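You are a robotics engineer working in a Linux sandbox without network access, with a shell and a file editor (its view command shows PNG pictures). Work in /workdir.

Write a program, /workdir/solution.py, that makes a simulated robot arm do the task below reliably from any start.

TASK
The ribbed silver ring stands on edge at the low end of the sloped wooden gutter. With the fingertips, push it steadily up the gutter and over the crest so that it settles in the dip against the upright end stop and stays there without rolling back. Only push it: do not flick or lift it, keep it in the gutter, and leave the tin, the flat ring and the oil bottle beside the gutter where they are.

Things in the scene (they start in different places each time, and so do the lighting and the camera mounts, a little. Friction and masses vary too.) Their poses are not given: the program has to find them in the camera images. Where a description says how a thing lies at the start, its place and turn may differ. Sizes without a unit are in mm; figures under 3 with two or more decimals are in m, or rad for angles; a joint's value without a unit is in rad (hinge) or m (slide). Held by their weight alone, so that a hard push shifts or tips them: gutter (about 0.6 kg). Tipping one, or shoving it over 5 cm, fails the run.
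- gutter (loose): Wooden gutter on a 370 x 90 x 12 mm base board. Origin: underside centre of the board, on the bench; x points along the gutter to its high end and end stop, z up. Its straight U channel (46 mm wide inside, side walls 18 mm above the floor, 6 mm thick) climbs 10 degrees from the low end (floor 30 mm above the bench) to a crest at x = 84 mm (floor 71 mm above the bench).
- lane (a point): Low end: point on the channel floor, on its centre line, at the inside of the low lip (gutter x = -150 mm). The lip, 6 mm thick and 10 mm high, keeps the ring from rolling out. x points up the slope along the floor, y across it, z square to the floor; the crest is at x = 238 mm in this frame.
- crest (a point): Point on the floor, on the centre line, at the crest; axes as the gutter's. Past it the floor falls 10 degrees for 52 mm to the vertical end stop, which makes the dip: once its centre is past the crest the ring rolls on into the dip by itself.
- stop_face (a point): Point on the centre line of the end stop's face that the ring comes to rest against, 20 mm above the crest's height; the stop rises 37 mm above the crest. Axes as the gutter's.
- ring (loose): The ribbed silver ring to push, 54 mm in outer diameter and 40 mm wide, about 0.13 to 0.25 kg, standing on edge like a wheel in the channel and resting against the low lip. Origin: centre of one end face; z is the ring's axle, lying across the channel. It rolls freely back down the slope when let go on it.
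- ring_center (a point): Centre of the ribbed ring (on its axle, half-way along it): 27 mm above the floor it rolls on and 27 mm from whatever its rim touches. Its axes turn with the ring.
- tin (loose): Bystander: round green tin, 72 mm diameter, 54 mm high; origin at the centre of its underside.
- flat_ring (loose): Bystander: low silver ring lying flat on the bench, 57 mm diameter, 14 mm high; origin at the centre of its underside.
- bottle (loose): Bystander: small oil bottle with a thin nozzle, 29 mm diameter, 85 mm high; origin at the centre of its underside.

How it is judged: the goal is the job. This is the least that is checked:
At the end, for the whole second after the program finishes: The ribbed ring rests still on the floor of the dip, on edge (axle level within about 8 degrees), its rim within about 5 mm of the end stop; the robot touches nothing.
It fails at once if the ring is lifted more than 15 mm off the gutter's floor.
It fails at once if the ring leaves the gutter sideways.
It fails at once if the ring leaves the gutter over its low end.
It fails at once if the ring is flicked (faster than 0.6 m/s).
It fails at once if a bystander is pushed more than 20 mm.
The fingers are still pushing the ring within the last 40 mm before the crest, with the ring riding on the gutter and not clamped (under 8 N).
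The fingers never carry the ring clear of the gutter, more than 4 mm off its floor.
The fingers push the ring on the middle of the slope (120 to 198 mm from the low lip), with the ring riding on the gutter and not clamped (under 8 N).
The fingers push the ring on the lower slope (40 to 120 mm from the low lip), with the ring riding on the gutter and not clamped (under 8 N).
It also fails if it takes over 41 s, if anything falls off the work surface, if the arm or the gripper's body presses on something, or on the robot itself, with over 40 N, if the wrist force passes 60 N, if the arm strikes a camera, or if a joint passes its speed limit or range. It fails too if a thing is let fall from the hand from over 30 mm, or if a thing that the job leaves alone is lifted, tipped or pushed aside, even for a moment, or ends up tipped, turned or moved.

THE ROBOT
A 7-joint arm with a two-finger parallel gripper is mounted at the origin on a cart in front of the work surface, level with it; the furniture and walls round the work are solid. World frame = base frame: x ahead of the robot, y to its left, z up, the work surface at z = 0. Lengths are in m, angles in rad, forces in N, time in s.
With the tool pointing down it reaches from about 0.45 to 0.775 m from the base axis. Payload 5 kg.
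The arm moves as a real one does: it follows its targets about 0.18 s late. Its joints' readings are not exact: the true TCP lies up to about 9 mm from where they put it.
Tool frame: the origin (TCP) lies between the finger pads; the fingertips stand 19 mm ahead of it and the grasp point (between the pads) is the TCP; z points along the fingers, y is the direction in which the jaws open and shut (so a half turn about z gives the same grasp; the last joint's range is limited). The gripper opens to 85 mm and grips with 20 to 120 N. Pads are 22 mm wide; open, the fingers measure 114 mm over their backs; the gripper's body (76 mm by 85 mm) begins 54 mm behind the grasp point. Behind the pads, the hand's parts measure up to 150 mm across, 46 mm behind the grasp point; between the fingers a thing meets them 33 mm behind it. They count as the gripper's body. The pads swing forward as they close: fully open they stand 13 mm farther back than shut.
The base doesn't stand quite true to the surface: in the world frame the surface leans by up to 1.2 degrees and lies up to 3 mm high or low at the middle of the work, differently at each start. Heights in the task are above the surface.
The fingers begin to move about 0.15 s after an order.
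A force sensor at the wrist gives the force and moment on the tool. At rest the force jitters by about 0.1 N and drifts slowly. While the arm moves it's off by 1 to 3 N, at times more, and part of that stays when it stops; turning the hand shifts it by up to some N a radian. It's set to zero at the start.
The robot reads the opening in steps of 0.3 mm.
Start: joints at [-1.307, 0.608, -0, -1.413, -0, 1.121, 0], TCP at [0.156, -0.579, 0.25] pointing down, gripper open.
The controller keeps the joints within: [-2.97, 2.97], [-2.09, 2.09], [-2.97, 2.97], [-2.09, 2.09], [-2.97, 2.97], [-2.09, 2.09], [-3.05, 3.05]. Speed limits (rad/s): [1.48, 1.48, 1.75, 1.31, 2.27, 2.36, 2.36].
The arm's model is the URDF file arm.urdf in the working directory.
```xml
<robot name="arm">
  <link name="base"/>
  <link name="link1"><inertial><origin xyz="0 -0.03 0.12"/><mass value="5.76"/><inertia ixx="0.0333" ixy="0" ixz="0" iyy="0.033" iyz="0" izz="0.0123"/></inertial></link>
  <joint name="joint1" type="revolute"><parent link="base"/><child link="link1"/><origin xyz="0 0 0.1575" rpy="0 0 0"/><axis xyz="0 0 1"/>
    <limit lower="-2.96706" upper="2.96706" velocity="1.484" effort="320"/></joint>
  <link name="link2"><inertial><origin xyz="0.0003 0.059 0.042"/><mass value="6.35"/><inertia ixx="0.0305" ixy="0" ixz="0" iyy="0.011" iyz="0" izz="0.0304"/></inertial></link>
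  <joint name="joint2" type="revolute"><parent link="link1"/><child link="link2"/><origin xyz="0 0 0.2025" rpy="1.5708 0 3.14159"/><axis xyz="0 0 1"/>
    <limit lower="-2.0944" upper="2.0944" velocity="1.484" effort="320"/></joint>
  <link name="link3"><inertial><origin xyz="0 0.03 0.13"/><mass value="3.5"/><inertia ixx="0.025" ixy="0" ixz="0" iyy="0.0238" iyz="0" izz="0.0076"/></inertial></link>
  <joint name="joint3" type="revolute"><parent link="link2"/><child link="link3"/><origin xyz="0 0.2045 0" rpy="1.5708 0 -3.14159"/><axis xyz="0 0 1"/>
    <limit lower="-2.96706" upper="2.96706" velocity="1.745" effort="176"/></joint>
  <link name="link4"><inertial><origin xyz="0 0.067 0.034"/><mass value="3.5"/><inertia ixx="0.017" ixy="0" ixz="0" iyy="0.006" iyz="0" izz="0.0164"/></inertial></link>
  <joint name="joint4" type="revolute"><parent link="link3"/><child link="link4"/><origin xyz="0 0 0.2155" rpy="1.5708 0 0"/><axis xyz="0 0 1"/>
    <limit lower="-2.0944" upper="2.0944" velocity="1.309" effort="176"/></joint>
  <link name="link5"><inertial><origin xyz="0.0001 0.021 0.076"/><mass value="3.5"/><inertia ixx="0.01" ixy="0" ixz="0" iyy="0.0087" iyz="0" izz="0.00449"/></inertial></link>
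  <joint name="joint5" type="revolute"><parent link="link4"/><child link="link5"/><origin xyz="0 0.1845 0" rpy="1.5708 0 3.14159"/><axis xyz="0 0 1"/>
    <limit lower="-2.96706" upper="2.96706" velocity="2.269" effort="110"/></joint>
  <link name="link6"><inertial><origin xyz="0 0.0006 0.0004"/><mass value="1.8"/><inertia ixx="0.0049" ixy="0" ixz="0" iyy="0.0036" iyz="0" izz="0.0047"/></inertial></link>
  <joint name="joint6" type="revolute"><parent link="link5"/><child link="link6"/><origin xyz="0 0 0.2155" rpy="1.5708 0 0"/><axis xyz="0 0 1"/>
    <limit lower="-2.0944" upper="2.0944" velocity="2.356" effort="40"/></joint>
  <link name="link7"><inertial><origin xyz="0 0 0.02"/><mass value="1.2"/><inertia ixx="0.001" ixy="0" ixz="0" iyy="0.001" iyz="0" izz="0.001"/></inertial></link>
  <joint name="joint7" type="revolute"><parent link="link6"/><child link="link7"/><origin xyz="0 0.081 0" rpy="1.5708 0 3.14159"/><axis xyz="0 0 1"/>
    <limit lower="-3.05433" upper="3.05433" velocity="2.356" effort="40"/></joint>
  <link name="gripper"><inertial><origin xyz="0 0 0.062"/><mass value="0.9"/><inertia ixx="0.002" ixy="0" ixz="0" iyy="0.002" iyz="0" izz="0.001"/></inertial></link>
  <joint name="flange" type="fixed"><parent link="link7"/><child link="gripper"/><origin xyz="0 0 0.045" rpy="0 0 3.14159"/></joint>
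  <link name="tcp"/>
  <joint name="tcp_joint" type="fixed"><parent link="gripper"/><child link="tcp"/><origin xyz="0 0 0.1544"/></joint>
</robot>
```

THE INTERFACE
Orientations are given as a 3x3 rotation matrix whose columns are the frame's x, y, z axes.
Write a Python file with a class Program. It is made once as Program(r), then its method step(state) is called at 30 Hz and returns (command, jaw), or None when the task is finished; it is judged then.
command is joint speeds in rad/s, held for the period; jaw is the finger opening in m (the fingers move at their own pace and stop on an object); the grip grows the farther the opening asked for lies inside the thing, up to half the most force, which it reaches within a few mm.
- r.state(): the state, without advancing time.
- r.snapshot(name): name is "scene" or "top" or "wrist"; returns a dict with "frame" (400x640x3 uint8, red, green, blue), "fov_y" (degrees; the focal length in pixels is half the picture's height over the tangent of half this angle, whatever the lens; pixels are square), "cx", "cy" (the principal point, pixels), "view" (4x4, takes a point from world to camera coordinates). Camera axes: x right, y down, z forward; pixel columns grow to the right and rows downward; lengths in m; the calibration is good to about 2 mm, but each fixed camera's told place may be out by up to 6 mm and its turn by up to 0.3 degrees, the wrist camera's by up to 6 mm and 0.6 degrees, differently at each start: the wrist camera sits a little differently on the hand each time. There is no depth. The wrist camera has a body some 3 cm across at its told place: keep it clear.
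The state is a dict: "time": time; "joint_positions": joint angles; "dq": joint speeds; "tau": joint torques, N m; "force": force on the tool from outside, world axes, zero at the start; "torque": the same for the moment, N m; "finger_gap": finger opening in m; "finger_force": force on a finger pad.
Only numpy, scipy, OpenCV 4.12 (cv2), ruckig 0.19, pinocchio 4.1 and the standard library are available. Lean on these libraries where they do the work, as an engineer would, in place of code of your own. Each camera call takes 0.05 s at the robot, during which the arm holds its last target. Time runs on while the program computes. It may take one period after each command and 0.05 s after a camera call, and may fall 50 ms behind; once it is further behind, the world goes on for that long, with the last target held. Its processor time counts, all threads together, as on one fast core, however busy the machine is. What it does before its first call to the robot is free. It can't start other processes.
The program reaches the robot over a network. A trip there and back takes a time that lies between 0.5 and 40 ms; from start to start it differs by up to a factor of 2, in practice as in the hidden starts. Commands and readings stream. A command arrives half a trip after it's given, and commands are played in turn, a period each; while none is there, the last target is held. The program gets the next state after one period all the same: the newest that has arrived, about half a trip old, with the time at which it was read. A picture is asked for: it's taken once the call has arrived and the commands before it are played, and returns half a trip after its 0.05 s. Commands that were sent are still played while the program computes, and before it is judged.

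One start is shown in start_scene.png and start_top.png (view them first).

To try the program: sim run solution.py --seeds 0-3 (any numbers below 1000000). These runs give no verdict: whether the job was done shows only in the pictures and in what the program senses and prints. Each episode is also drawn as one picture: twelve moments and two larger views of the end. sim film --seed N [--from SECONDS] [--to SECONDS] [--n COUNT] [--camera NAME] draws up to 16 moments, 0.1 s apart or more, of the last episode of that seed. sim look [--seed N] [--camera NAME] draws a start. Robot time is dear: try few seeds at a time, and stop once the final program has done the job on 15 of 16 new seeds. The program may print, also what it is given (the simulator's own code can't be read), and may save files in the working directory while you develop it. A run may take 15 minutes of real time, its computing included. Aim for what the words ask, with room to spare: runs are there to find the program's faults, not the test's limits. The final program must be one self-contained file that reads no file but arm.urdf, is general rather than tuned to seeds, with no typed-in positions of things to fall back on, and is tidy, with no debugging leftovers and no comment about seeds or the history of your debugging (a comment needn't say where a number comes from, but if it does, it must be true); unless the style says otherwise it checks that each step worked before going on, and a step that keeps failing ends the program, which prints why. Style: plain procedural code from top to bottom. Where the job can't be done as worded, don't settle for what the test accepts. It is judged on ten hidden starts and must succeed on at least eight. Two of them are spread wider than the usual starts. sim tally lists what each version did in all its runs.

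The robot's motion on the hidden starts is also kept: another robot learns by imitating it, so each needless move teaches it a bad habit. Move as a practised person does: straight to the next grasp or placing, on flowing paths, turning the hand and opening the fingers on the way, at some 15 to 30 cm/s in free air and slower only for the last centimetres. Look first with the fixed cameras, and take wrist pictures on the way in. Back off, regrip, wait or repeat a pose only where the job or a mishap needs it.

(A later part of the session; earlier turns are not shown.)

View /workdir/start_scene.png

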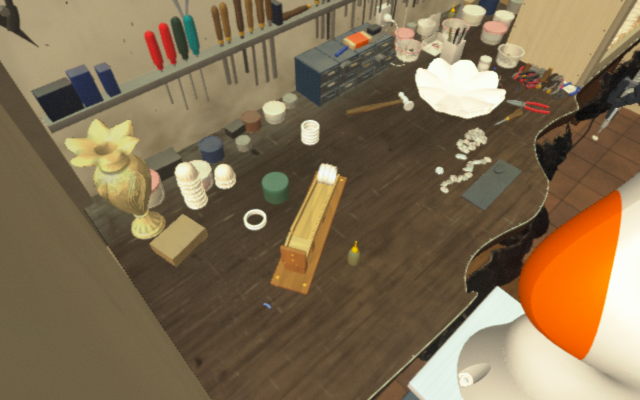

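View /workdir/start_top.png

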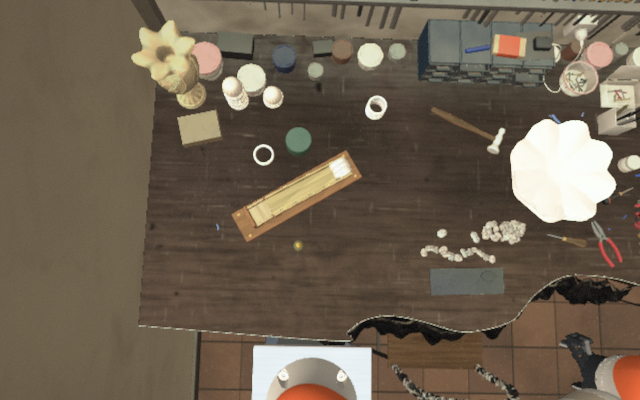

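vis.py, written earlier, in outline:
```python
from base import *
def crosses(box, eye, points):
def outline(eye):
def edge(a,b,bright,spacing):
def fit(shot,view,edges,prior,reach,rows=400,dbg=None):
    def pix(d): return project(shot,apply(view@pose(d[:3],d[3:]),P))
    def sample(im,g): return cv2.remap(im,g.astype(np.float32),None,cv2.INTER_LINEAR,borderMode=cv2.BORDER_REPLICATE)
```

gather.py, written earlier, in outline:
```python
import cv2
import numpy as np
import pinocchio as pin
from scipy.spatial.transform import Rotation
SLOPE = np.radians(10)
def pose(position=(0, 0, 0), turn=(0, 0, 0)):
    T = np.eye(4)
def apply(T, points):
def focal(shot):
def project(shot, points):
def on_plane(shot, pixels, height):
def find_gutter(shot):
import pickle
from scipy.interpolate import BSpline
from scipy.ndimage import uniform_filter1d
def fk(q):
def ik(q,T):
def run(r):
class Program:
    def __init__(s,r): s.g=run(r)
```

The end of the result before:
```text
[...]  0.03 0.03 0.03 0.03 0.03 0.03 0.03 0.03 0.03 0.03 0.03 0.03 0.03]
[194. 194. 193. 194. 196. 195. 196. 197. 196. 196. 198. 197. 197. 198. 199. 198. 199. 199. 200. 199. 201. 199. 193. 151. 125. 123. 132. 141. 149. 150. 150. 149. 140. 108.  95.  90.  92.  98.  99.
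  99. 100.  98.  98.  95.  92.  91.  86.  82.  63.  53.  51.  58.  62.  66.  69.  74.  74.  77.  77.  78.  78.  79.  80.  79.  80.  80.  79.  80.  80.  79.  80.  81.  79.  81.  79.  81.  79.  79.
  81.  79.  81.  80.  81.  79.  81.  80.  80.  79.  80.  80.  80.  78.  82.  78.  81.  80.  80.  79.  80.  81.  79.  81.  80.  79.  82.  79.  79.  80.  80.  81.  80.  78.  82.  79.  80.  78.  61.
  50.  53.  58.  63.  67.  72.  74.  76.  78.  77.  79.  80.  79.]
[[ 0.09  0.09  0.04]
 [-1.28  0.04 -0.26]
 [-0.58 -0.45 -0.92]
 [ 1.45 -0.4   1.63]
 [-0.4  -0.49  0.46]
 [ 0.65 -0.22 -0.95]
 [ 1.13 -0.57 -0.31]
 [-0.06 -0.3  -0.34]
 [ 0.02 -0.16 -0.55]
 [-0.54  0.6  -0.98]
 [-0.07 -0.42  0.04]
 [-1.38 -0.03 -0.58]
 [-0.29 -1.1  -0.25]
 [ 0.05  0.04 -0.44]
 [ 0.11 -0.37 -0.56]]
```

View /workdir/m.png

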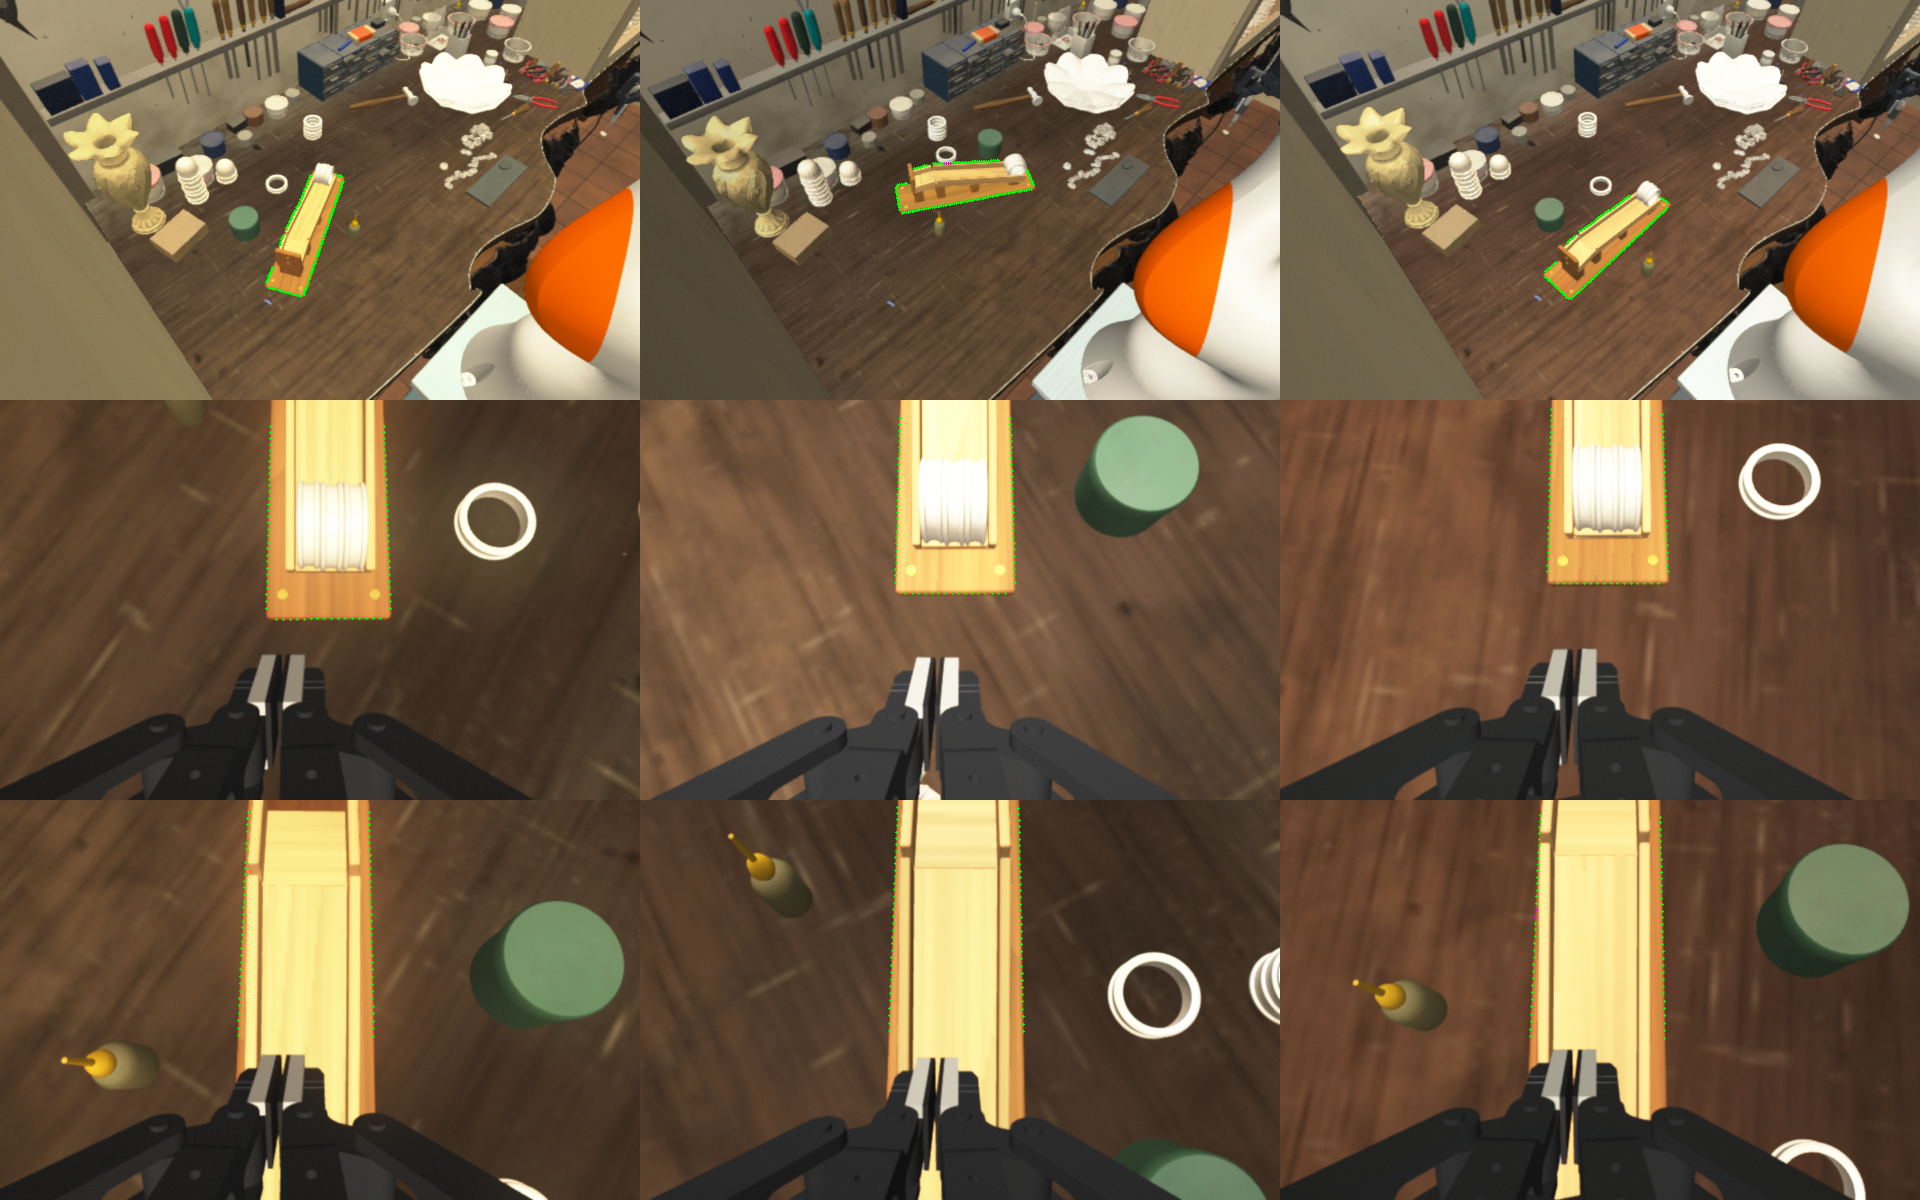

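```bash
cd /workdir; cat > t4.py <<'E'
from vis import *
import pickle,glob
from gather import fk
np.set_printoptions(precision=2,suppress=True,linewidth=200)
D=pickle.load(open('d/snap0.pkl','rb'));w=D['wrist'];V=w['view']@fk(D['state']['joint_positions'])
F=[cv2.imread(f'L/wrist_{s}.png')[...,::-1].copy() for s in range(1,61)]
for gap,xb in ((.0854,.0068),(.0854,.0064),(.0854,.0062),(.0857,.0062),(.0857,.0060)):
    R=[fit({**w,'frame':f},V,finger_edges(gap,xb=xb),np.diag([.004]*3+[.005]*3)**2,.008) for f in F]
    print(gap,xb,np.mean([r[0] for r in R],0)*1e3,np.min([r[2] for r in R]),np.mean([r[3] for r in R]))
L=pickle.load(open('d/g_60.pkl','rb'));L2=pickle.load(open('d/g_122.pkl','rb'))
z=lambda im,x,y:cv2.resize(im[y:y+120,x:x+160,::-1],None,fx=6,fy=6,interpolation=cv2.INTER_CUBIC)
cv2.imwrite('m.png',np.vstack([np.hstack([z(l['shots'][1]['frame'],245,110),z(l['shots'][5]['frame'],235,60)]) for l in (L,L2)]))
print(L['shots'][1]['frame'][120,250:268,0],L['shots'][1]['frame'][120,364:382,0])
E
python3 t4.py
```

View /workdir/m.png

```text
0.0854 0.0068 [ 0.21 -0.29 -0.43 -2.53  3.54 -0.65] 0.9431818181818182 0.35067026590307554
0.0854 0.0064 [ 0.22 -0.3  -0.25 -2.34 -1.89 -0.64] 0.9318181818181818 0.2215147224565347
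0.0854 0.0062 [ 0.22 -0.3  -0.11 -1.8  -4.23 -0.32] 0.9204545454545454 0.1862636205429832
0.0857 0.0062 [ 0.02 -0.32  0.24 -1.95 -3.47 -0.29] 0.9090909090909091 0.21791971599062285
0.0857 0.006 [ 0.01 -0.32  0.42 -1.13 -5.39  0.25] 0.8863636363636364 0.18907727710902691
[130 128 129 128 131 127 138 198 248 252 253 253 253 254 253 252 251 251] [250 249 248 247 248 249 250 244 228 173 128 116 113 112 110 109 108 107]
```

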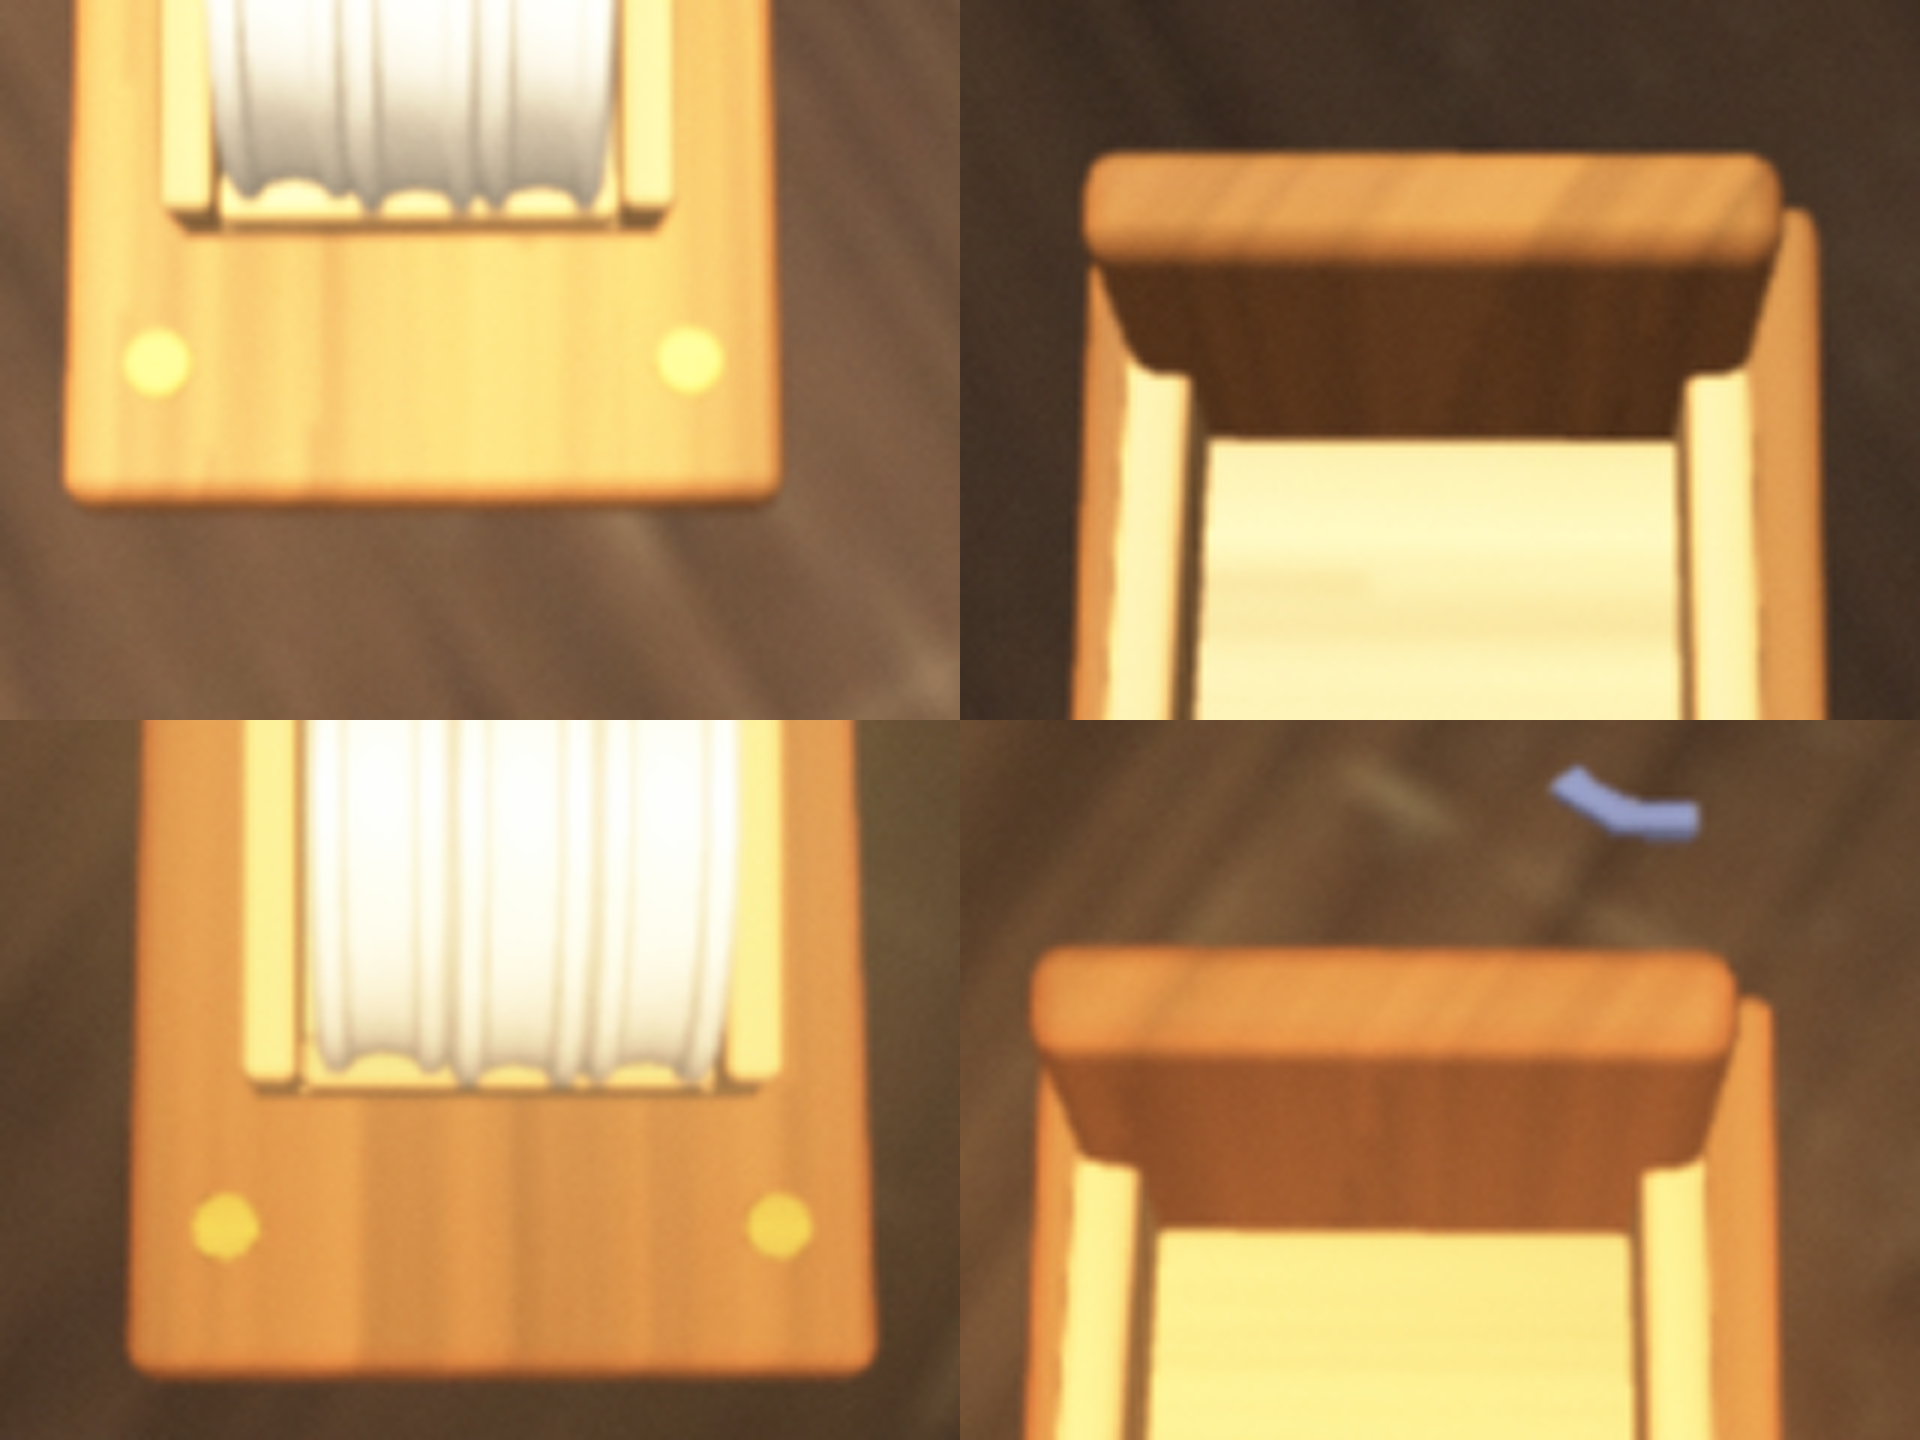

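```bash
cd /workdir; cat > solution.py <<'E'
"""Push the ribbed ring up the sloped gutter and over its crest into the dip.

The top camera finds the gutter. The open fingers show how the wrist camera sits
on the hand, and a wrist picture on the way in places the gutter exactly. The
nearly shut fingertips come down behind the ring and push it in one stroke. They
meet it below its axle, where their friction does not jam it against the floor.
"""
from types import SimpleNamespace

import cv2
import numpy as np
import pinocchio as pin
from scipy.interpolate import BSpline
from scipy.ndimage import uniform_filter1d


def pose(position=(0, 0, 0), turn=(0, 0, 0)):
    """A 4x4 frame from a position and a rotation vector."""
    frame = np.eye(4)
    frame[:3, :3] = pin.exp3(np.asarray(turn, float))
    frame[:3, 3] = position
    return frame


def apply(frame, points):
    return np.asarray(points) @ frame[:3, :3].T + frame[:3, 3]


# The robot
MODEL = pin.buildModelFromUrdf("arm.urdf")
DATA = MODEL.createData()
TCP = MODEL.getFrameId("tcp")
PERIOD = 1 / 30
ARM_LAG = 0.18
TCP_TO_TIP = 0.019
WRIST_TO_TIP = 0.2994
SHOULDER = (0, 0, 0.36)
WRIST_REACH = (0.435, 0.795)    # from the shoulder: elbow neither at its limit nor straight
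ROWS_ABOVE_FINGERS = 230        # the part of a wrist picture that the shut fingers leave free

# The gutter and the ring; LANE and DIP lie on the floor and are given in the gutter's frame
BOARD_LENGTH, BOARD_WIDTH, BOARD_HEIGHT = 0.370, 0.090, 0.012
SLOPE = np.radians(10)
CREST = 0.238
DIP_LENGTH = 0.052
LANE = pose((-0.150, 0, 0.030), (0, -SLOPE, 0))
DIP = LANE @ pose((CREST, 0, 0), (0, 2 * SLOPE, 0))
RING_RADIUS = 0.027
RING_AT_LIP = 0.021             # places of the ring are distances along the floor from the lip
RING_AT_STOP = CREST + DIP_LENGTH - RING_RADIUS * (1 + np.sin(SLOPE)) / np.cos(SLOPE)

# The stroke: fingertip x and z in the lane's frame, and speed
JAW = 0.006
STROKE = np.array([(-0.060, 0.130, 0.25),            # above and behind the ring
                   (-0.038, 0.060, 0.15),
                   (-0.032, 0.019, 0.05),            # behind the ring
                   (-0.012, 0.019, 0.06),            # over the lip
                   (0.014, 0.019, 0.09),
                   (0.040, 0.013, 0.09),             # between the walls
                   (CREST - 0.060, 0.013, 0.09),
                   (CREST - 0.024, 0.013, 0.04)])    # the ring's centre is past the crest
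LIFT = np.array([(CREST - 0.024, 0.013, 0.15), (CREST - 0.026, 0.045, 0.2), (CREST - 0.036, 0.090, 0.2)])
LOOK_HEIGHT = 0.095             # of the fingertips' target over the lane at the wrist picture
TRAVEL_SPEED = 0.28
ACCELERATION = 0.6
PITCH = 28                      # degrees from upright, fingertips leading
JAM_FORCE = 7.0


class Failure(Exception):
    """A step did not work; the message says why."""


# ---------------------------------------------------------------- seeing

def focal_length(shot):
    return shot["frame"].shape[0] / 2 / np.tan(np.radians(shot["fov_y"]) / 2)


def project(shot, points):
    """Pixels of points given in the camera's frame."""
    return focal_length(shot) * points[..., :2] / points[..., 2:] + (shot["cx"], shot["cy"])


def on_plane(shot, pixels, height):
    """World x and y of pixels on a level plane."""
    camera = np.linalg.inv(shot["view"])
    slopes = (pixels - (shot["cx"], shot["cy"])) / focal_length(shot)
    rays = np.c_[slopes, np.ones(len(pixels))] @ camera[:3, :3].T
    return (camera[:3, 3] + rays * (height - camera[2, 3]) / rays[:, 2:])[:, :2]


def sample(image, pixels):
    return cv2.remap(image, pixels.astype(np.float32), None, cv2.INTER_LINEAR, borderMode=cv2.BORDER_REPLICATE)


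def whiteness(shot):
    """An image that is high on silver and low on wood and on the black hand."""
    frame = shot["frame"].astype(np.float32)
    return np.maximum(2 * frame[..., 2] - frame[..., 0], 0)


def find_gutter(shot):
    """The gutter's rough pose: the bright patch of the board's size, with the ring at its low end."""
    red = cv2.GaussianBlur(shot["frame"][..., 0], (3, 3), 0)
    disc = cv2.getStructuringElement(cv2.MORPH_ELLIPSE, (7, 7))
    board, least_misfit = None, 1.0
    for level in range(75, 220, 15):
        mask = cv2.morphologyEx((red > level).astype(np.uint8), cv2.MORPH_OPEN, disc)
        for contour in cv2.findContours(mask, cv2.RETR_LIST, cv2.CHAIN_APPROX_SIMPLE)[0]:
            if cv2.contourArea(contour) < 1000:
                continue
            outline = on_plane(shot, contour[:, 0], BOARD_HEIGHT).astype(np.float32)
            centre, size, angle = cv2.minAreaRect(outline)
            unfilled = 1 - cv2.contourArea(outline) / np.prod(size)
            misfit = np.linalg.norm([(max(size) - BOARD_LENGTH) / 0.04, (min(size) - BOARD_WIDTH) / 0.02,
                                     unfilled / 0.25])
            if misfit < least_misfit:
                yaw = np.radians(angle if size[0] > size[1] else angle + 90)
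                board, least_misfit = pose((*centre, 0), (0, 0, yaw)), misfit
    if board is None:
        raise Failure("the top camera does not show the gutter")
    ways = [board, board @ pose(turn=(0, 0, np.pi))]
    ring = np.array([apply(shot["view"] @ way @ LANE, (RING_AT_LIP, 0, RING_RADIUS)) for way in ways])
    white = sample(cv2.blur(whiteness(shot), (9, 9)), project(shot, ring[None]))[0]
    if np.ptp(white) < 40:
        raise Failure("the top camera does not show the ring at an end of the gutter")
    return ways[np.argmax(white)]


def edge(start, end, bright_side, spacing):
    """Samples of a straight edge: each is a point, one a little along it and one on its bright side."""
    along = np.subtract(end, start)
    length = np.linalg.norm(along)
    points = np.linspace(start, end, int(length / spacing) + 1)
    return np.stack([points, points + 1e-3 * along / length, points + 1e-3 * np.array(bright_side)], axis=1)


def pad_edges(gap):
    """Edges of the open fingers' black pads and of the bright plates behind them, in the tool frame."""
    front, back, half_width = 0.006, -0.0315, 0.011
    edges = []
    for side in (-1, 1):
        face, plate, outward = side * (gap / 2 + 0.0006), side * (gap / 2 + 0.0019), (0, side, 0)
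        edges += [edge((-0.006, face, front), (0.006, face, front), (0, 0, 1), 0.0015),
                  edge((-half_width, face, -0.012), (-half_width, face, 0), (-1, 0, 0), 0.0015),
                  edge((half_width, plate, back + 0.003), (half_width, plate, front - 0.005), outward, 0.002),
                  edge((0.0074, plate, back), (0.0105, plate, back), outward, 0.001),
                  edge((0.0065, plate + side * 0.0003, back), (0.0065, plate + side * 0.0016, back),
                       (1, 0, 0), 0.0002)]
    return np.concatenate(edges)


def unhidden(edges, eye, low, high):
    """The edge samples whose line of sight misses a box given in the lane's frame."""
    to_lane = np.linalg.inv(LANE)
    eye = apply(to_lane, eye)
    rays = apply(to_lane, edges[:, 0]) - eye
    crossings = np.sort([(low - eye) / rays, (high - eye) / rays], axis=0)
    return edges[crossings[0].max(axis=1) > crossings[1].min(axis=1)]


def gutter_edges(eye):
    """The rounded top edges of the board, the walls and the end stop that can be seen from a point above."""
    x, y, z = BOARD_LENGTH / 2 - 0.0003, BOARD_WIDTH / 2 - 0.0003, BOARD_HEIGHT - 0.002
    board = [edge((-x, -0.04, z), (-x, 0.04, z), (1, 0, 0), 0.003)]
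    upper = [edge((0.145, -0.027, 0.106), (0.145, 0.027, 0.106), (-1, 0, 0), 0.002)]
    for side in (-1, 1):
        inward = (0, -side, 0)
        board.append(edge((-0.18, side * y, z), (0.08, side * y, z), inward, 0.005))
        for floor, length in ((LANE, CREST), (DIP, DIP_LENGTH)):
            wall = edge((0.003, side * 0.0288, 0.0175), (length - 0.007, side * 0.0288, 0.0175), inward, 0.005)
            upper.append(apply(floor, wall))
    board = unhidden(np.concatenate(board), eye, (-0.008, -0.031, -0.008), (CREST + DIP_LENGTH, 0.031, 0.019))
    return unhidden(np.concatenate([board, *upper]), eye, (-0.006, -0.022, 0.020), (0.048, 0.022, 0.054))


def fit_edges(shot, view, edges, reach, turn_spread, rows):
    """The shift of a model's frame that lays its edges on the picture's, or None if they do not match.

    view takes the model to the camera; reach bounds the search; only the upper rows of the picture are used.
    """
    grey = cv2.cvtColor(shot["frame"], cv2.COLOR_RGB2GRAY).astype(np.float32)
    grey = cv2.GaussianBlur(grey, (0, 0), 0.8)
    pixels = project(shot, apply(view, edges))
    normals = (pixels[:, 1] - pixels[:, 0]) @ [[0, 1], [-1, 0]]
    to_bright = np.sign(((pixels[:, 2] - pixels[:, 0]) * normals).sum(axis=1))
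    normals *= (to_bright / np.linalg.norm(normals, axis=1))[:, None]
    points = edges[:, 0]

    def in_view(pixels):
        return ((pixels > 4) & (pixels < (grey.shape[1] - 4, rows - 4))).all(axis=-1)

    def shifted(shift):
        return project(shot, apply(view @ pose(shift[:3], shift[3:]), points))

    # Coarse: the translation with the most contrast across the edges.
    seen = in_view(pixels[:, 0])
    if seen.sum() < 30:
        return None
    steps = np.linspace(-reach, reach, 17)
    grid = np.stack(np.meshgrid(steps, steps, steps[2:-2:2]), axis=-1).reshape(-1, 3)
    trials = project(shot, apply(view, points[seen]) + grid[:, None])
    bright, dark = sample(grey, trials + 3 * normals[seen]), sample(grey, trials - 3 * normals[seen])
    contrast = np.clip((bright - dark) / (bright + dark + 20), 0, 0.4).sum(axis=1)
    shift = np.r_[grid[np.argmax(contrast)] @ view[:3, :3], 0, 0, 0]

    # Fine: robust Gauss-Newton steps towards the steepest rise near each sample.
    prior = np.diag(np.repeat([reach / 2, turn_spread], 3) ** -2.0)
    each = np.arange(len(points))
    for window in (6, 5, 4, 3, 3):
        pixels = shifted(shift)
        across = np.arange(-window - 1, window + 2)[:, None]
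        rise = np.gradient(sample(grey, pixels[:, None] + normals[:, None] * across), axis=1)[:, 1:-1]
        peak = 1 + np.argmax(rise[:, 1:-1], axis=1)
        before, top, after = rise[each, peak - 1], rise[each, peak], rise[each, peak + 1]
        found = in_view(pixels) & (top > 4) & (top >= before) & (top >= after)
        miss = peak - window + found * (after - before) / np.maximum(2 * (2 * top - before - after), 1e-6)
        weight = 4 * found / (1 + (4 * miss / window) ** 2)
        jacobian = np.stack([((shifted(shift + nudge) - pixels) * normals).sum(axis=1) / 1e-5
                             for nudge in 1e-5 * np.eye(6)], axis=1)
        shift = shift + np.linalg.solve(jacobian.T @ (jacobian * weight[:, None]) + prior,
                                        jacobian.T @ (weight * miss) - prior @ shift)
    if (found & (np.abs(miss) < 1.2)).sum() < max(25, 0.6 * in_view(pixels).sum()):
        return None
    return pose(shift[:3], shift[3:])


def calibrate_wrist_camera(r):
    """The frame that turns the wrist camera's told view into its true one, from the open fingers."""
    for _ in range(2):
        shot, state = r.snapshot("wrist"), r.state()
        view = shot["view"] @ tool_pose(state["joint_positions"])
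        shift = fit_edges(shot, view, pad_edges(state["finger_gap"]), 0.009, 0.005, len(shot["frame"]))
        if shift is not None:
            return view @ shift @ np.linalg.inv(view)
    raise Failure("the wrist camera does not show the finger pads")


def find_ring(shot, view):
    """The ring's place along the floor: where a ring-long stretch is whiter than what adjoins it; or None."""
    places = np.arange(0, CREST + DIP_LENGTH - 0.015, 0.001)
    centres = np.c_[places, np.zeros_like(places), np.full_like(places, RING_RADIUS)]
    centres = np.where(places[:, None] < CREST, apply(LANE, centres), apply(DIP, centres - (CREST, 0, 0)))
    rim = np.cross(centres - np.linalg.inv(view)[:3, 3], (0, 1, 0))
    rim *= RING_RADIUS / np.linalg.norm(rim, axis=1, keepdims=True)
    white = cv2.blur(whiteness(shot), (41, 1))

    def level(radii):
        points = centres[:, None] + rim[:, None] * np.array(radii)[:, None]
        return sample(white, project(shot, apply(view, points))).mean(axis=1)

    contrast = level(np.linspace(-0.9, 0.9, 13)) - level([-1.2, -1.1, -1.03, 1.03, 1.1, 1.2])
    return places[np.argmax(contrast)] if contrast.max() > 50 else None


def look(r, mount, gutter):
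    """Take a wrist picture; return the gutter's corrected pose and the ring's place (None if unseen)."""
    for _ in range(2):
        shot = r.snapshot("wrist")
        view = mount @ shot["view"] @ gutter
        edges = gutter_edges(np.linalg.inv(view)[:3, 3])
        shift = fit_edges(shot, view, edges, 0.025, 0.012, ROWS_ABOVE_FINGERS)
        if shift is not None:
            return gutter @ shift, find_ring(shot, view @ shift)
    raise Failure("the wrist camera does not show the gutter where it should be")


# ---------------------------------------------------------------- planning

def tool_pose(joints):
    pin.framesForwardKinematics(MODEL, DATA, joints)
    return DATA.oMf[TCP].homogeneous.copy()


def joints_for(tip, joints):
    """Joint angles near the given ones for a pose of the fingertips; joint 3 stays, so the elbow stays up."""
    goal = tip @ pose((0, 0, -TCP_TO_TIP))
    for _ in range(3):
        tool = tool_pose(joints)
        error = np.r_[goal[:3, 3] - tool[:3, 3], pin.log3(goal[:3, :3] @ tool[:3, :3].T)]
        jacobian = pin.computeFrameJacobian(MODEL, DATA, joints, TCP, pin.LOCAL_WORLD_ALIGNED)
        jacobian[:, 2] = 0
        joints = joints + jacobian.T @ np.linalg.solve(jacobian @ jacobian.T + 1e-5 * np.eye(6), error)
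    return joints


def rounded(corners):
    """Dense samples of the polygon through the given rows, with its corners rounded."""
    knots = np.r_[0, 0, np.linspace(0, 1, len(corners) - 1), 1, 1]
    return BSpline(knots, corners, 2)(np.linspace(0, 1, 20 * len(corners)))


def over_lane(gutter, rows):
    """Rows of (lane x, lane z, speed) as rows of (world x, y, z, speed)."""
    return np.c_[apply(gutter @ LANE, np.insert(rows[:, :2], 1, 0, axis=1)), rows[:, 2]]


def tip_poses(path):
    """Fingertip poses for rows of (x, y, z, speed, yaw, pitch, lean)."""
    poses = np.tile(np.eye(4), (len(path), 1, 1))
    poses[:, :3, :3] = Rotation.from_euler("ZYX", path[:, 4:] * (1, -1, 1) + (0, 0, np.pi)).as_matrix()
    poses[:, :3, 3] = path[:, :3]
    return poses


def timed(path, joints):
    """Fingertip poses along a path, one a period, from rest to rest and well within the joints' speeds."""
    track = []
    for tip in tip_poses(path):
        joints = joints_for(tip, joints)
        track.append(joints)
    if (np.abs(track) > MODEL.upperPositionLimit - 0.03).any():
        raise Failure("the path leaves the range of a joint")
    lengths = np.linalg.norm(np.diff(path[:, :3], axis=0), axis=1)
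    distance = np.r_[0, np.cumsum(lengths)]
    joint_time = (np.abs(np.diff(track, axis=0)) / (0.7 * MODEL.velocityLimit)).max(axis=1)
    limit = np.r_[0, np.minimum(path[1:, 3], lengths / joint_time)[:-1], 0]
    speed = np.sqrt((limit ** 2 + 2 * ACCELERATION * np.abs(distance - distance[:, None])).min(axis=1))
    time = np.r_[0, np.cumsum(2 * lengths / (speed[1:] + speed[:-1]))]
    ticks = np.arange(-PERIOD, time[-1] + 3 * PERIOD, PERIOD)
    rows = np.stack([np.interp(ticks, time, column) for column in path.T], axis=1)
    return tip_poses(uniform_filter1d(rows, 5, axis=0, mode="nearest"))


def plan_push(gutter, joints):
    """One motion: round the base to the gutter, turning the hand on the way, down behind the ring and up the slope.

    Where the arm's reach demands it, the hand leans sideways or pitches less.
    """
    hand = tool_pose(joints) @ pose((0, 0, TCP_TO_TIP))
    stroke = over_lane(gutter, STROKE)
    ends = np.array([hand[:3, 3], stroke[0, :3]])
    bearings = np.arctan2(ends[:, 1], ends[:, 0])
    headings = np.array([np.arctan2(frame[1, 0], frame[0, 0]) for frame in (hand, gutter)])
    yaws = bearings + (headings - bearings + np.pi) % (2 * np.pi) - np.pi
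    share = np.r_[0, 1 / 3, 2 / 3]
    radius, bearing, height = (np.interp(share, (0, 1), values)
                               for values in (np.hypot(ends[:, 0], ends[:, 1]), bearings, ends[:, 2]))
    travel = np.c_[radius * np.cos(bearing), radius * np.sin(bearing), height, np.full(3, TRAVEL_SPEED)]
    curve = rounded(np.c_[np.r_[travel, stroke], np.r_[0, 0.36, 0.72, np.ones(len(stroke))]])
    turned = curve[:, 4:]
    tilts = [(pitch, lean) for pitch in range(16, PITCH + 1, 3) for lean in range(-24, 25, 3)]
    for tilt in sorted(tilts, key=lambda tilt: np.hypot(2 * (PITCH - tilt[0]), tilt[1])):
        path = np.c_[curve[:, :4], np.interp(turned, (0, 1), yaws), turned * np.radians(tilt)]
        wrists = (tip_poses(path) @ (0, 0, -WRIST_TO_TIP, 1))[:, :3]
        reach = np.linalg.norm(wrists - SHOULDER, axis=1)
        if WRIST_REACH[0] < reach.min() and reach.max() < WRIST_REACH[1]:
            return timed(path, joints)
    raise Failure("the gutter is out of the arm's reach")
E
echo
```

```bash
cd /workdir; python3 - <<'E'
s=open('solution.py').read()
s=s.replace("from types import SimpleNamespace\n\n","").replace("import uniform_filter1d\n","import uniform_filter1d\nfrom scipy.spatial.transform import Rotation\n")
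s=s.replace('''    knots = np.r_[0, 0, np.linspace(0, 1, len(corners) - 1), 1, 1]
    return BSpline(knots, corners, 2)(''','''    degree = min(2, len(corners) - 1)
    knots = np.pad(np.linspace(0, 1, len(corners) + 1 - degree), degree, mode="edge")
    return BSpline(knots, corners, degree)(''')
s=s.replace("[(CREST - 0.024, 0.013, 0.15), (CREST - 0.026, 0.045, 0.2), (CREST - 0.036, 0.090, 0.2)]","[(CREST - 0.024, 0.085, 0.2)]")
s=s.replace("LOOK_HEIGHT = 0.095             # of the fingertips' target over the lane at the wrist picture","LOOK_FROM = (-0.048, 0, 0.090)  # where in the lane's frame the wrist picture is asked for")
s=s.replace("JAM_FORCE = 7.0\n","JAM_FORCE = 7.0\nCOLLISION_FORCE = 25.0\n")
s+='''

def plan_along_lane(gutter, rows, joints):
    """A motion from where the fingertips are through rows of (lane x, lane z, speed), without turning the hand."""
    hand = tip_pose(joints)
    curve = rounded(np.r_[[(*hand[:3, 3], rows[0, 2])], over_lane(gutter, rows)])
    angles = (Rotation.from_matrix(hand[:3, :3]).as_euler("ZYX") - (0, 0, np.pi)) * (1, -1, 1)
    return timed(np.c_[curve, np.tile(angles, (len(curve), 1))], joints)


def split_stroke(gutter, joints):
    """The way back along the stroke from where the fingertips are, and the way on."""
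    x = apply(np.linalg.inv(gutter @ LANE), tip_pose(joints)[:3, 3])[0]
    return STROKE[STROKE[:, 0] < x - 0.002][::-1], STROKE[STROKE[:, 0] > x + 0.002]


def corrected(motion, correction):
    """The motion with a world-frame correction eased in over its first steps."""
    share = np.minimum(np.arange(1, len(motion) + 1) * PERIOD / CORRECTION_TIME, 1)
    twist = pin.log6(correction).vector
    return [pin.exp6(twist * s * s * (3 - 2 * s)).homogeneous @ tip for s, tip in zip(share, motion)]


# ---------------------------------------------------------------- acting

def follow(r, target, motion, force_limit):
    """Command a motion, keeping the joint target up to date; return False if a force cut it short."""
    force_before = np.array(r.state()["force"])
    for tip in motion:
        if np.linalg.norm(r.state()["force"] - force_before) > force_limit:
            return False
        speeds = (joints_for(tip, target) - target) / PERIOD
        speeds /= max(1, np.abs(speeds / (0.85 * MODEL.velocityLimit)).max())
        target += speeds * PERIOD
        yield speeds, JAW
    return True


def move_freely(r, target, motion):
    if not (yield from follow(r, target, motion, COLLISION_FORCE)):
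        raise Failure("the hand ran into something")


def let_arm_arrive():
    for _ in range(round(ARM_LAG / PERIOD)):
        yield np.zeros(MODEL.nv), JAW


def push_ring_into_dip(r):
    gutter = find_gutter(r.snapshot("top"))
    mount = calibrate_wrist_camera(r)
    target = np.array(r.state()["joint_positions"])

    # Come in, take the wrist picture in passing and carry on into the push.
    motion = plan_push(gutter, target)
    picture = np.argmin(np.linalg.norm(motion[:, :3, 3] - apply(gutter @ LANE, LOOK_FROM), axis=1))
    yield from move_freely(r, target, motion[:picture])
    planned_for = gutter
    gutter, ring = look(r, mount, gutter)
    if abs(ring - RING_AT_LIP) > 0.015:
        raise Failure("the ring is not at the low lip")
    if r.state()["finger_gap"] > JAW + 0.004:
        raise Failure("the fingers did not close")
    motion = corrected(motion[picture:], gutter @ np.linalg.inv(planned_for))

    # Let go on the slope, the ring would run away: after a jam the fingers lead it back down.
    for tries_left in reversed(range(TRIES)):
        if not (yield from follow(r, target, motion, JAM_FORCE)):
            print("The push jammed.")
            yield from lead_ring_down(r, target, gutter)
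        yield from let_arm_arrive()
        gutter, ring = look(r, mount, gutter)
        if ring > CREST + 0.008:
            break
        way_on = STROKE[STROKE[:, 0] > tip_place(gutter, target) + 0.002]
        if not tries_left or not len(way_on):
            yield from lead_ring_down(r, target, gutter)
            raise Failure("the ring would not go over the crest")
        motion = plan_along_lane(gutter, way_on, target)

    yield from move_freely(r, target, plan_along_lane(gutter, LIFT, target))
    gutter, ring = look(r, mount, gutter)
    if abs(ring - RING_AT_STOP) > 0.006:
        raise Failure(f"the ring lies {1000 * (RING_AT_STOP - ring):.0f} mm from the end stop")
    print("The ring rests against the end stop.")


class Program:
    def __init__(self, r):
        self.commands = push_ring_into_dip(r)

    def step(self, state):
        try:
            return next(self.commands, None)
        except Failure as failure:
            print(f"Stopped: {failure}.")
            return None
'''
a=s.index("def split_stroke");b=s.index("def corrected")
s=s[:a]+'''def tip_place(gutter, joints):
    """How far up the lane the fingertips are."""
    return apply(np.linalg.inv(gutter @ LANE), tip_pose(joints)[:3, 3])[0]


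'''+s[b:]
s=s.replace('''def let_arm_arrive''','''def lead_ring_down(r, target, gutter):
    """Go back along the stroke to its start."""
    way_back = STROKE[STROKE[:, 0] < tip_place(gutter, target) - 0.005][::-1]
    if len(way_back):
        yield from move_freely(r, target, plan_along_lane(gutter, way_back, target))


def let_arm_arrive''')
s=s.replace("COLLISION_FORCE = 25.0\n","COLLISION_FORCE = 25.0\nCORRECTION_TIME = 0.5\nTRIES = 3\n")
s=s.replace('''def joints_for''','''def tip_pose(joints):
    return tool_pose(joints) @ pose((0, 0, TCP_TO_TIP))


def joints_for''').replace("    hand = tool_pose(joints) @ pose((0, 0, TCP_TO_TIP))","    hand = tip_pose(joints)")
s=s.replace('''    return places[np.argmax(contrast)] if contrast.max() > 50 else None''','''    if contrast.max() < 40:
        raise Failure("the wrist camera does not show the ring in the gutter")
    return places[np.argmax(contrast)]''').replace("adjoins it; or None.","adjoins it.").replace("place (None if unseen).","place.")
open('solution.py','w').write(s)
E
cat > t5.py <<'E'
from solution import *
import pickle,glob,time
np.set_printoptions(precision=2,suppress=True,linewidth=200)
class R:
    def snapshot(s,n): return s.shot
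    def state(s): return s.st
for fn in sorted(glob.glob('d/g_*')):
    L=pickle.load(open(fn,'rb')); r=R(); r.shot=L['wrist']; r.st={'joint_positions':L['q0'],'finger_gap':.0854}
    M=calibrate_wrist_camera(r); G=find_gutter(L['top'])
    for i in (0,1,2):
        r.shot=L['shots'][i]; t=time.time(); G1,ring=look(r,M,G); D=np.linalg.inv(G)@G1
        print(fn,i,(apply(D,[-.15,0,.04])-[-.15,0,.04])*1e3,np.degrees(pin.log3(D[:3,:3])),ring,round(time.time()-t,3))
        if i==1: Gk=G1
    s=dict(L['shots'][5]); s['view']=M@s['view']@Gk
    col=s['frame'][:200,300:320,1].mean(1); g=np.gradient(col); a=np.argmax(g>12); a=a+np.argmax(g[a:a+3]); b=np.argmax(g[a+25:])+a+25
    print(' stop far edge',on_plane(s,np.array([[310,a]]),.106)*1e3,'floor end',on_plane(s,np.array([[310,b]]),.0623)*1e3, apply(DIP,(.052,0,0))*1e3)
d=L['top']
for s in range(1,61):
    d['frame']=cv2.imread(f'L/top_{s}.png')[...,::-1].copy(); G=find_gutter(d); t=time.time()
    try: m=plan_push(G,L['q0'])
    except Failure as e: print(s,e); continue
    t=time.time()-t
    q=L['q0'];Q=[]
    for p in m: q=joints_for(p,q);Q.append(q)
    Q=np.array(Q); v=np.linalg.norm(np.diff(m[:,:3,3],axis=0),axis=1)*30
    e=Rotation.from_matrix(m[-1,:3,:3]@np.diag([1,-1,-1])).as_euler('ZYX',degrees=True)
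    if s<5 or abs(e[2])>1: print(s,e.round(),round(len(m)/30,1),(abs(np.diff(Q,axis=0))*30/MODEL.velocityLimit).max(0),abs(np.diff(Q,2,axis=0)).max().round(4)*900,abs(Q).max(0),abs(Q[:,5]).min().round(2),round(t,3))
print(v)
E
python3 t5.py
```

```text
d/g_122.pkl 0 [-16.52  -2.69   1.23] [ 0.22 -0.34 -0.53] 0.021 0.021
d/g_122.pkl 1 [-15.71  -2.96   1.49] [ 0.59  0.03 -0.49] 0.021 0.024
d/g_122.pkl 2 [-13.74  -2.7    1.58] [ 0.45 -0.12 -0.55] 0.019 0.022
 stop far edge [[147.7   -2.83]] floor end [[137.89  -2.47]] [135.59   0.    62.3 ]
d/g_60.pkl 0 [-8.62 -5.4  -1.25] [-0.1  -0.63 -0.02] 0.017 0.013
d/g_60.pkl 1 [-8.46 -5.51 -2.25] [-0.12 -0.85 -0.19] 0.02 0.019
d/g_60.pkl 2 [24.65 -5.42 -0.36] [-0.33 -0.74 -0.18] 0.0 0.015
 stop far edge [[149.99   3.52]] floor end [[139.81   4.49]] [135.59   0.    62.3 ]
d/g_96.pkl 0 [-1.76 -4.87 -2.86] [-1.54  0.09 -0.7 ] 0.016 0.011
d/g_96.pkl 1 [-0.94 -5.02 -3.49] [-1.31 -0.01 -0.74] 0.02 0.018
d/g_96.pkl 2 [13.28 -4.97 -2.96] [-1.51 -0.11 -0.74] 0.007 0.014
 stop far edge [[149.74   2.89]] floor end [[139.98   4.56]] [135.59   0.    62.3 ]
1 [122. -28.   0.] 7.1 [0.27 0.32 0.   0.57 0.15 0.21 0.57] 7.29 [1.31 1.27 0.   1.52 0.47 1.68 2.47] 0.93 0.02
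2 [ 62. -28.  -0.] 6.1 [0.25 0.22 0.   0.34 0.27 0.23 0.71] 3.6900000000000004 [1.31 0.89 0.   1.69 0.73 1.12 2.23] 0.75 0.018
3 [ 96. -28.  -0.] 6.3 [0.31 0.2  0.   0.34 0.22 0.2  0.71] 3.87 [1.31 0.9  0.   1.88 0.7  1.2  2.49] 0.8 0.019
4 [ 61. -28.   9.] 6.1 [0.29 0.24 0.   0.48 0.25 0.22 0.7 ] 3.42 [1.31 0.74 0.   1.99 0.85 1.12 2.3 ] 0.71 0.021
5 [ 75. -28.   3.] 6.7 [0.3  0.25 0.   0.41 0.22 0.19 0.54] 2.61 [1.31 0.72 0.   2.02 0.95 1.12 2.36] 0.59 0.018
11 [ 55. -28.   6.] 6.0 [0.26 0.24 0.   0.51 0.27 0.25 0.71] 3.78 [1.31 0.73 0.   1.99 0.87 1.12 2.34] 0.66 0.019
15 [ 57. -28.  12.] 6.5 [0.3  0.26 0.   0.44 0.22 0.2  0.54] 2.79 [1.31 0.77 0.   2.02 0.87 1.12 2.18] 0.72 0.022
18 [ 60. -28.   9.] 6.3 [0.29 0.25 0.   0.46 0.24 0.21 0.62] 3.15 [1.31 0.74 0.   1.99 0.86 1.12 2.26] 0.7 0.021
19 [ 59. -28.  18.] 6.8 [0.32 0.27 0.   0.41 0.19 0.17 0.44] 2.52 [1.31 0.84 0.   2.   0.85 1.12 2.06] 0.8 0.029
33 [ 72. -28.   9.] 6.4 [0.32 0.23 0.   0.44 0.22 0.2  0.6 ] 3.2399999999999998 [1.31 0.74 0.   1.98 0.84 1.12 2.3 ] 0.72 0.02
43 [115. -25.  -6.] 6.4 [0.27 0.39 0.   0.71 0.18 0.31 0.71] 9.27 [1.31 1.25 0.   1.63 0.44 1.66 2.7 ] 0.93 0.02
44 [123. -22. -21.] 6.7 [0.3  0.39 0.   0.71 0.25 0.29 0.71] 10.26 [1.31 1.29 0.   1.66 0.69 1.53 2.95] 0.81 0.039
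47 [ 63. -25.   6.] 6.7 [0.29 0.26 0.   0.38 0.19 0.18 0.47] 2.43 [1.31 0.77 0.   2.02 0.85 1.12 2.12] 0.61 0.019
58 [ 68. -28.   3.] 6.4 [0.28 0.24 0.   0.43 0.24 0.21 0.61] 2.8800000000000003 [1.31 0.73 0.   1.99 0.92 1.12 2.35] 0.61 0.018
60 [123. -28.  -3.] 6.8 [0.28 0.35 0.   0.62 0.18 0.24 0.66] 7.74 [1.31 1.26 0.   1.58 0.46 1.68 2.6 ] 0.92 0.016
[0.03 0.04 0.06 0.07 0.07 0.07 0.09 0.11 0.13 0.16 0.19 0.21 0.23 0.25 0.26 0.27 0.28 0.28 0.28 0.28 0.28 0.28 0.28 0.28 0.28 0.28 0.28 0.28 0.28 0.28 0.28 0.28 0.28 0.28 0.28 0.28 0.28 0.28 0.28
 0.28 0.28 0.28 0.28 0.28 0.28 0.28 0.28 0.28 0.28 0.28 0.28 0.28 0.28 0.28 0.28 0.28 0.28 0.27 0.27 0.27 0.27 0.27 0.27 0.27 0.27 0.27 0.27 0.27 0.26 0.26 0.26 0.26 0.26 0.26 0.25 0.25 0.25 0.24
 0.24 0.24 0.23 0.22 0.21 0.2  0.2  0.19 0.19 0.18 0.17 0.16 0.15 0.14 0.13 0.13 0.12 0.11 0.1  0.09 0.09 0.08 0.07 0.07 0.06 0.06 0.06 0.05 0.05 0.05 0.06 0.06 0.06 0.06 0.06 0.06 0.06 0.07 0.07
 0.07 0.07 0.08 0.08 0.08 0.08 0.09 0.09 0.09 0.09 0.09 0.09 0.09 0.09 0.09 0.09 0.09 0.09 0.09 0.09 0.09 0.09 0.09 0.09 0.09 0.09 0.09 0.09 0.09 0.09 0.09 0.09 0.09 0.09 0.09 0.09 0.09 0.09 0.09
 0.09 0.09 0.09 0.09 0.09 0.09 0.09 0.09 0.09 0.09 0.09 0.09 0.09 0.08 0.08 0.08 0.08 0.08 0.08 0.08 0.08 0.08 0.08 0.07 0.07 0.07 0.07 0.07 0.07 0.06 0.06 0.06 0.06 0.06 0.06 0.05 0.05 0.05 0.05
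 0.04 0.04 0.03 0.03 0.02 0.01 0.01 0.  ]
```

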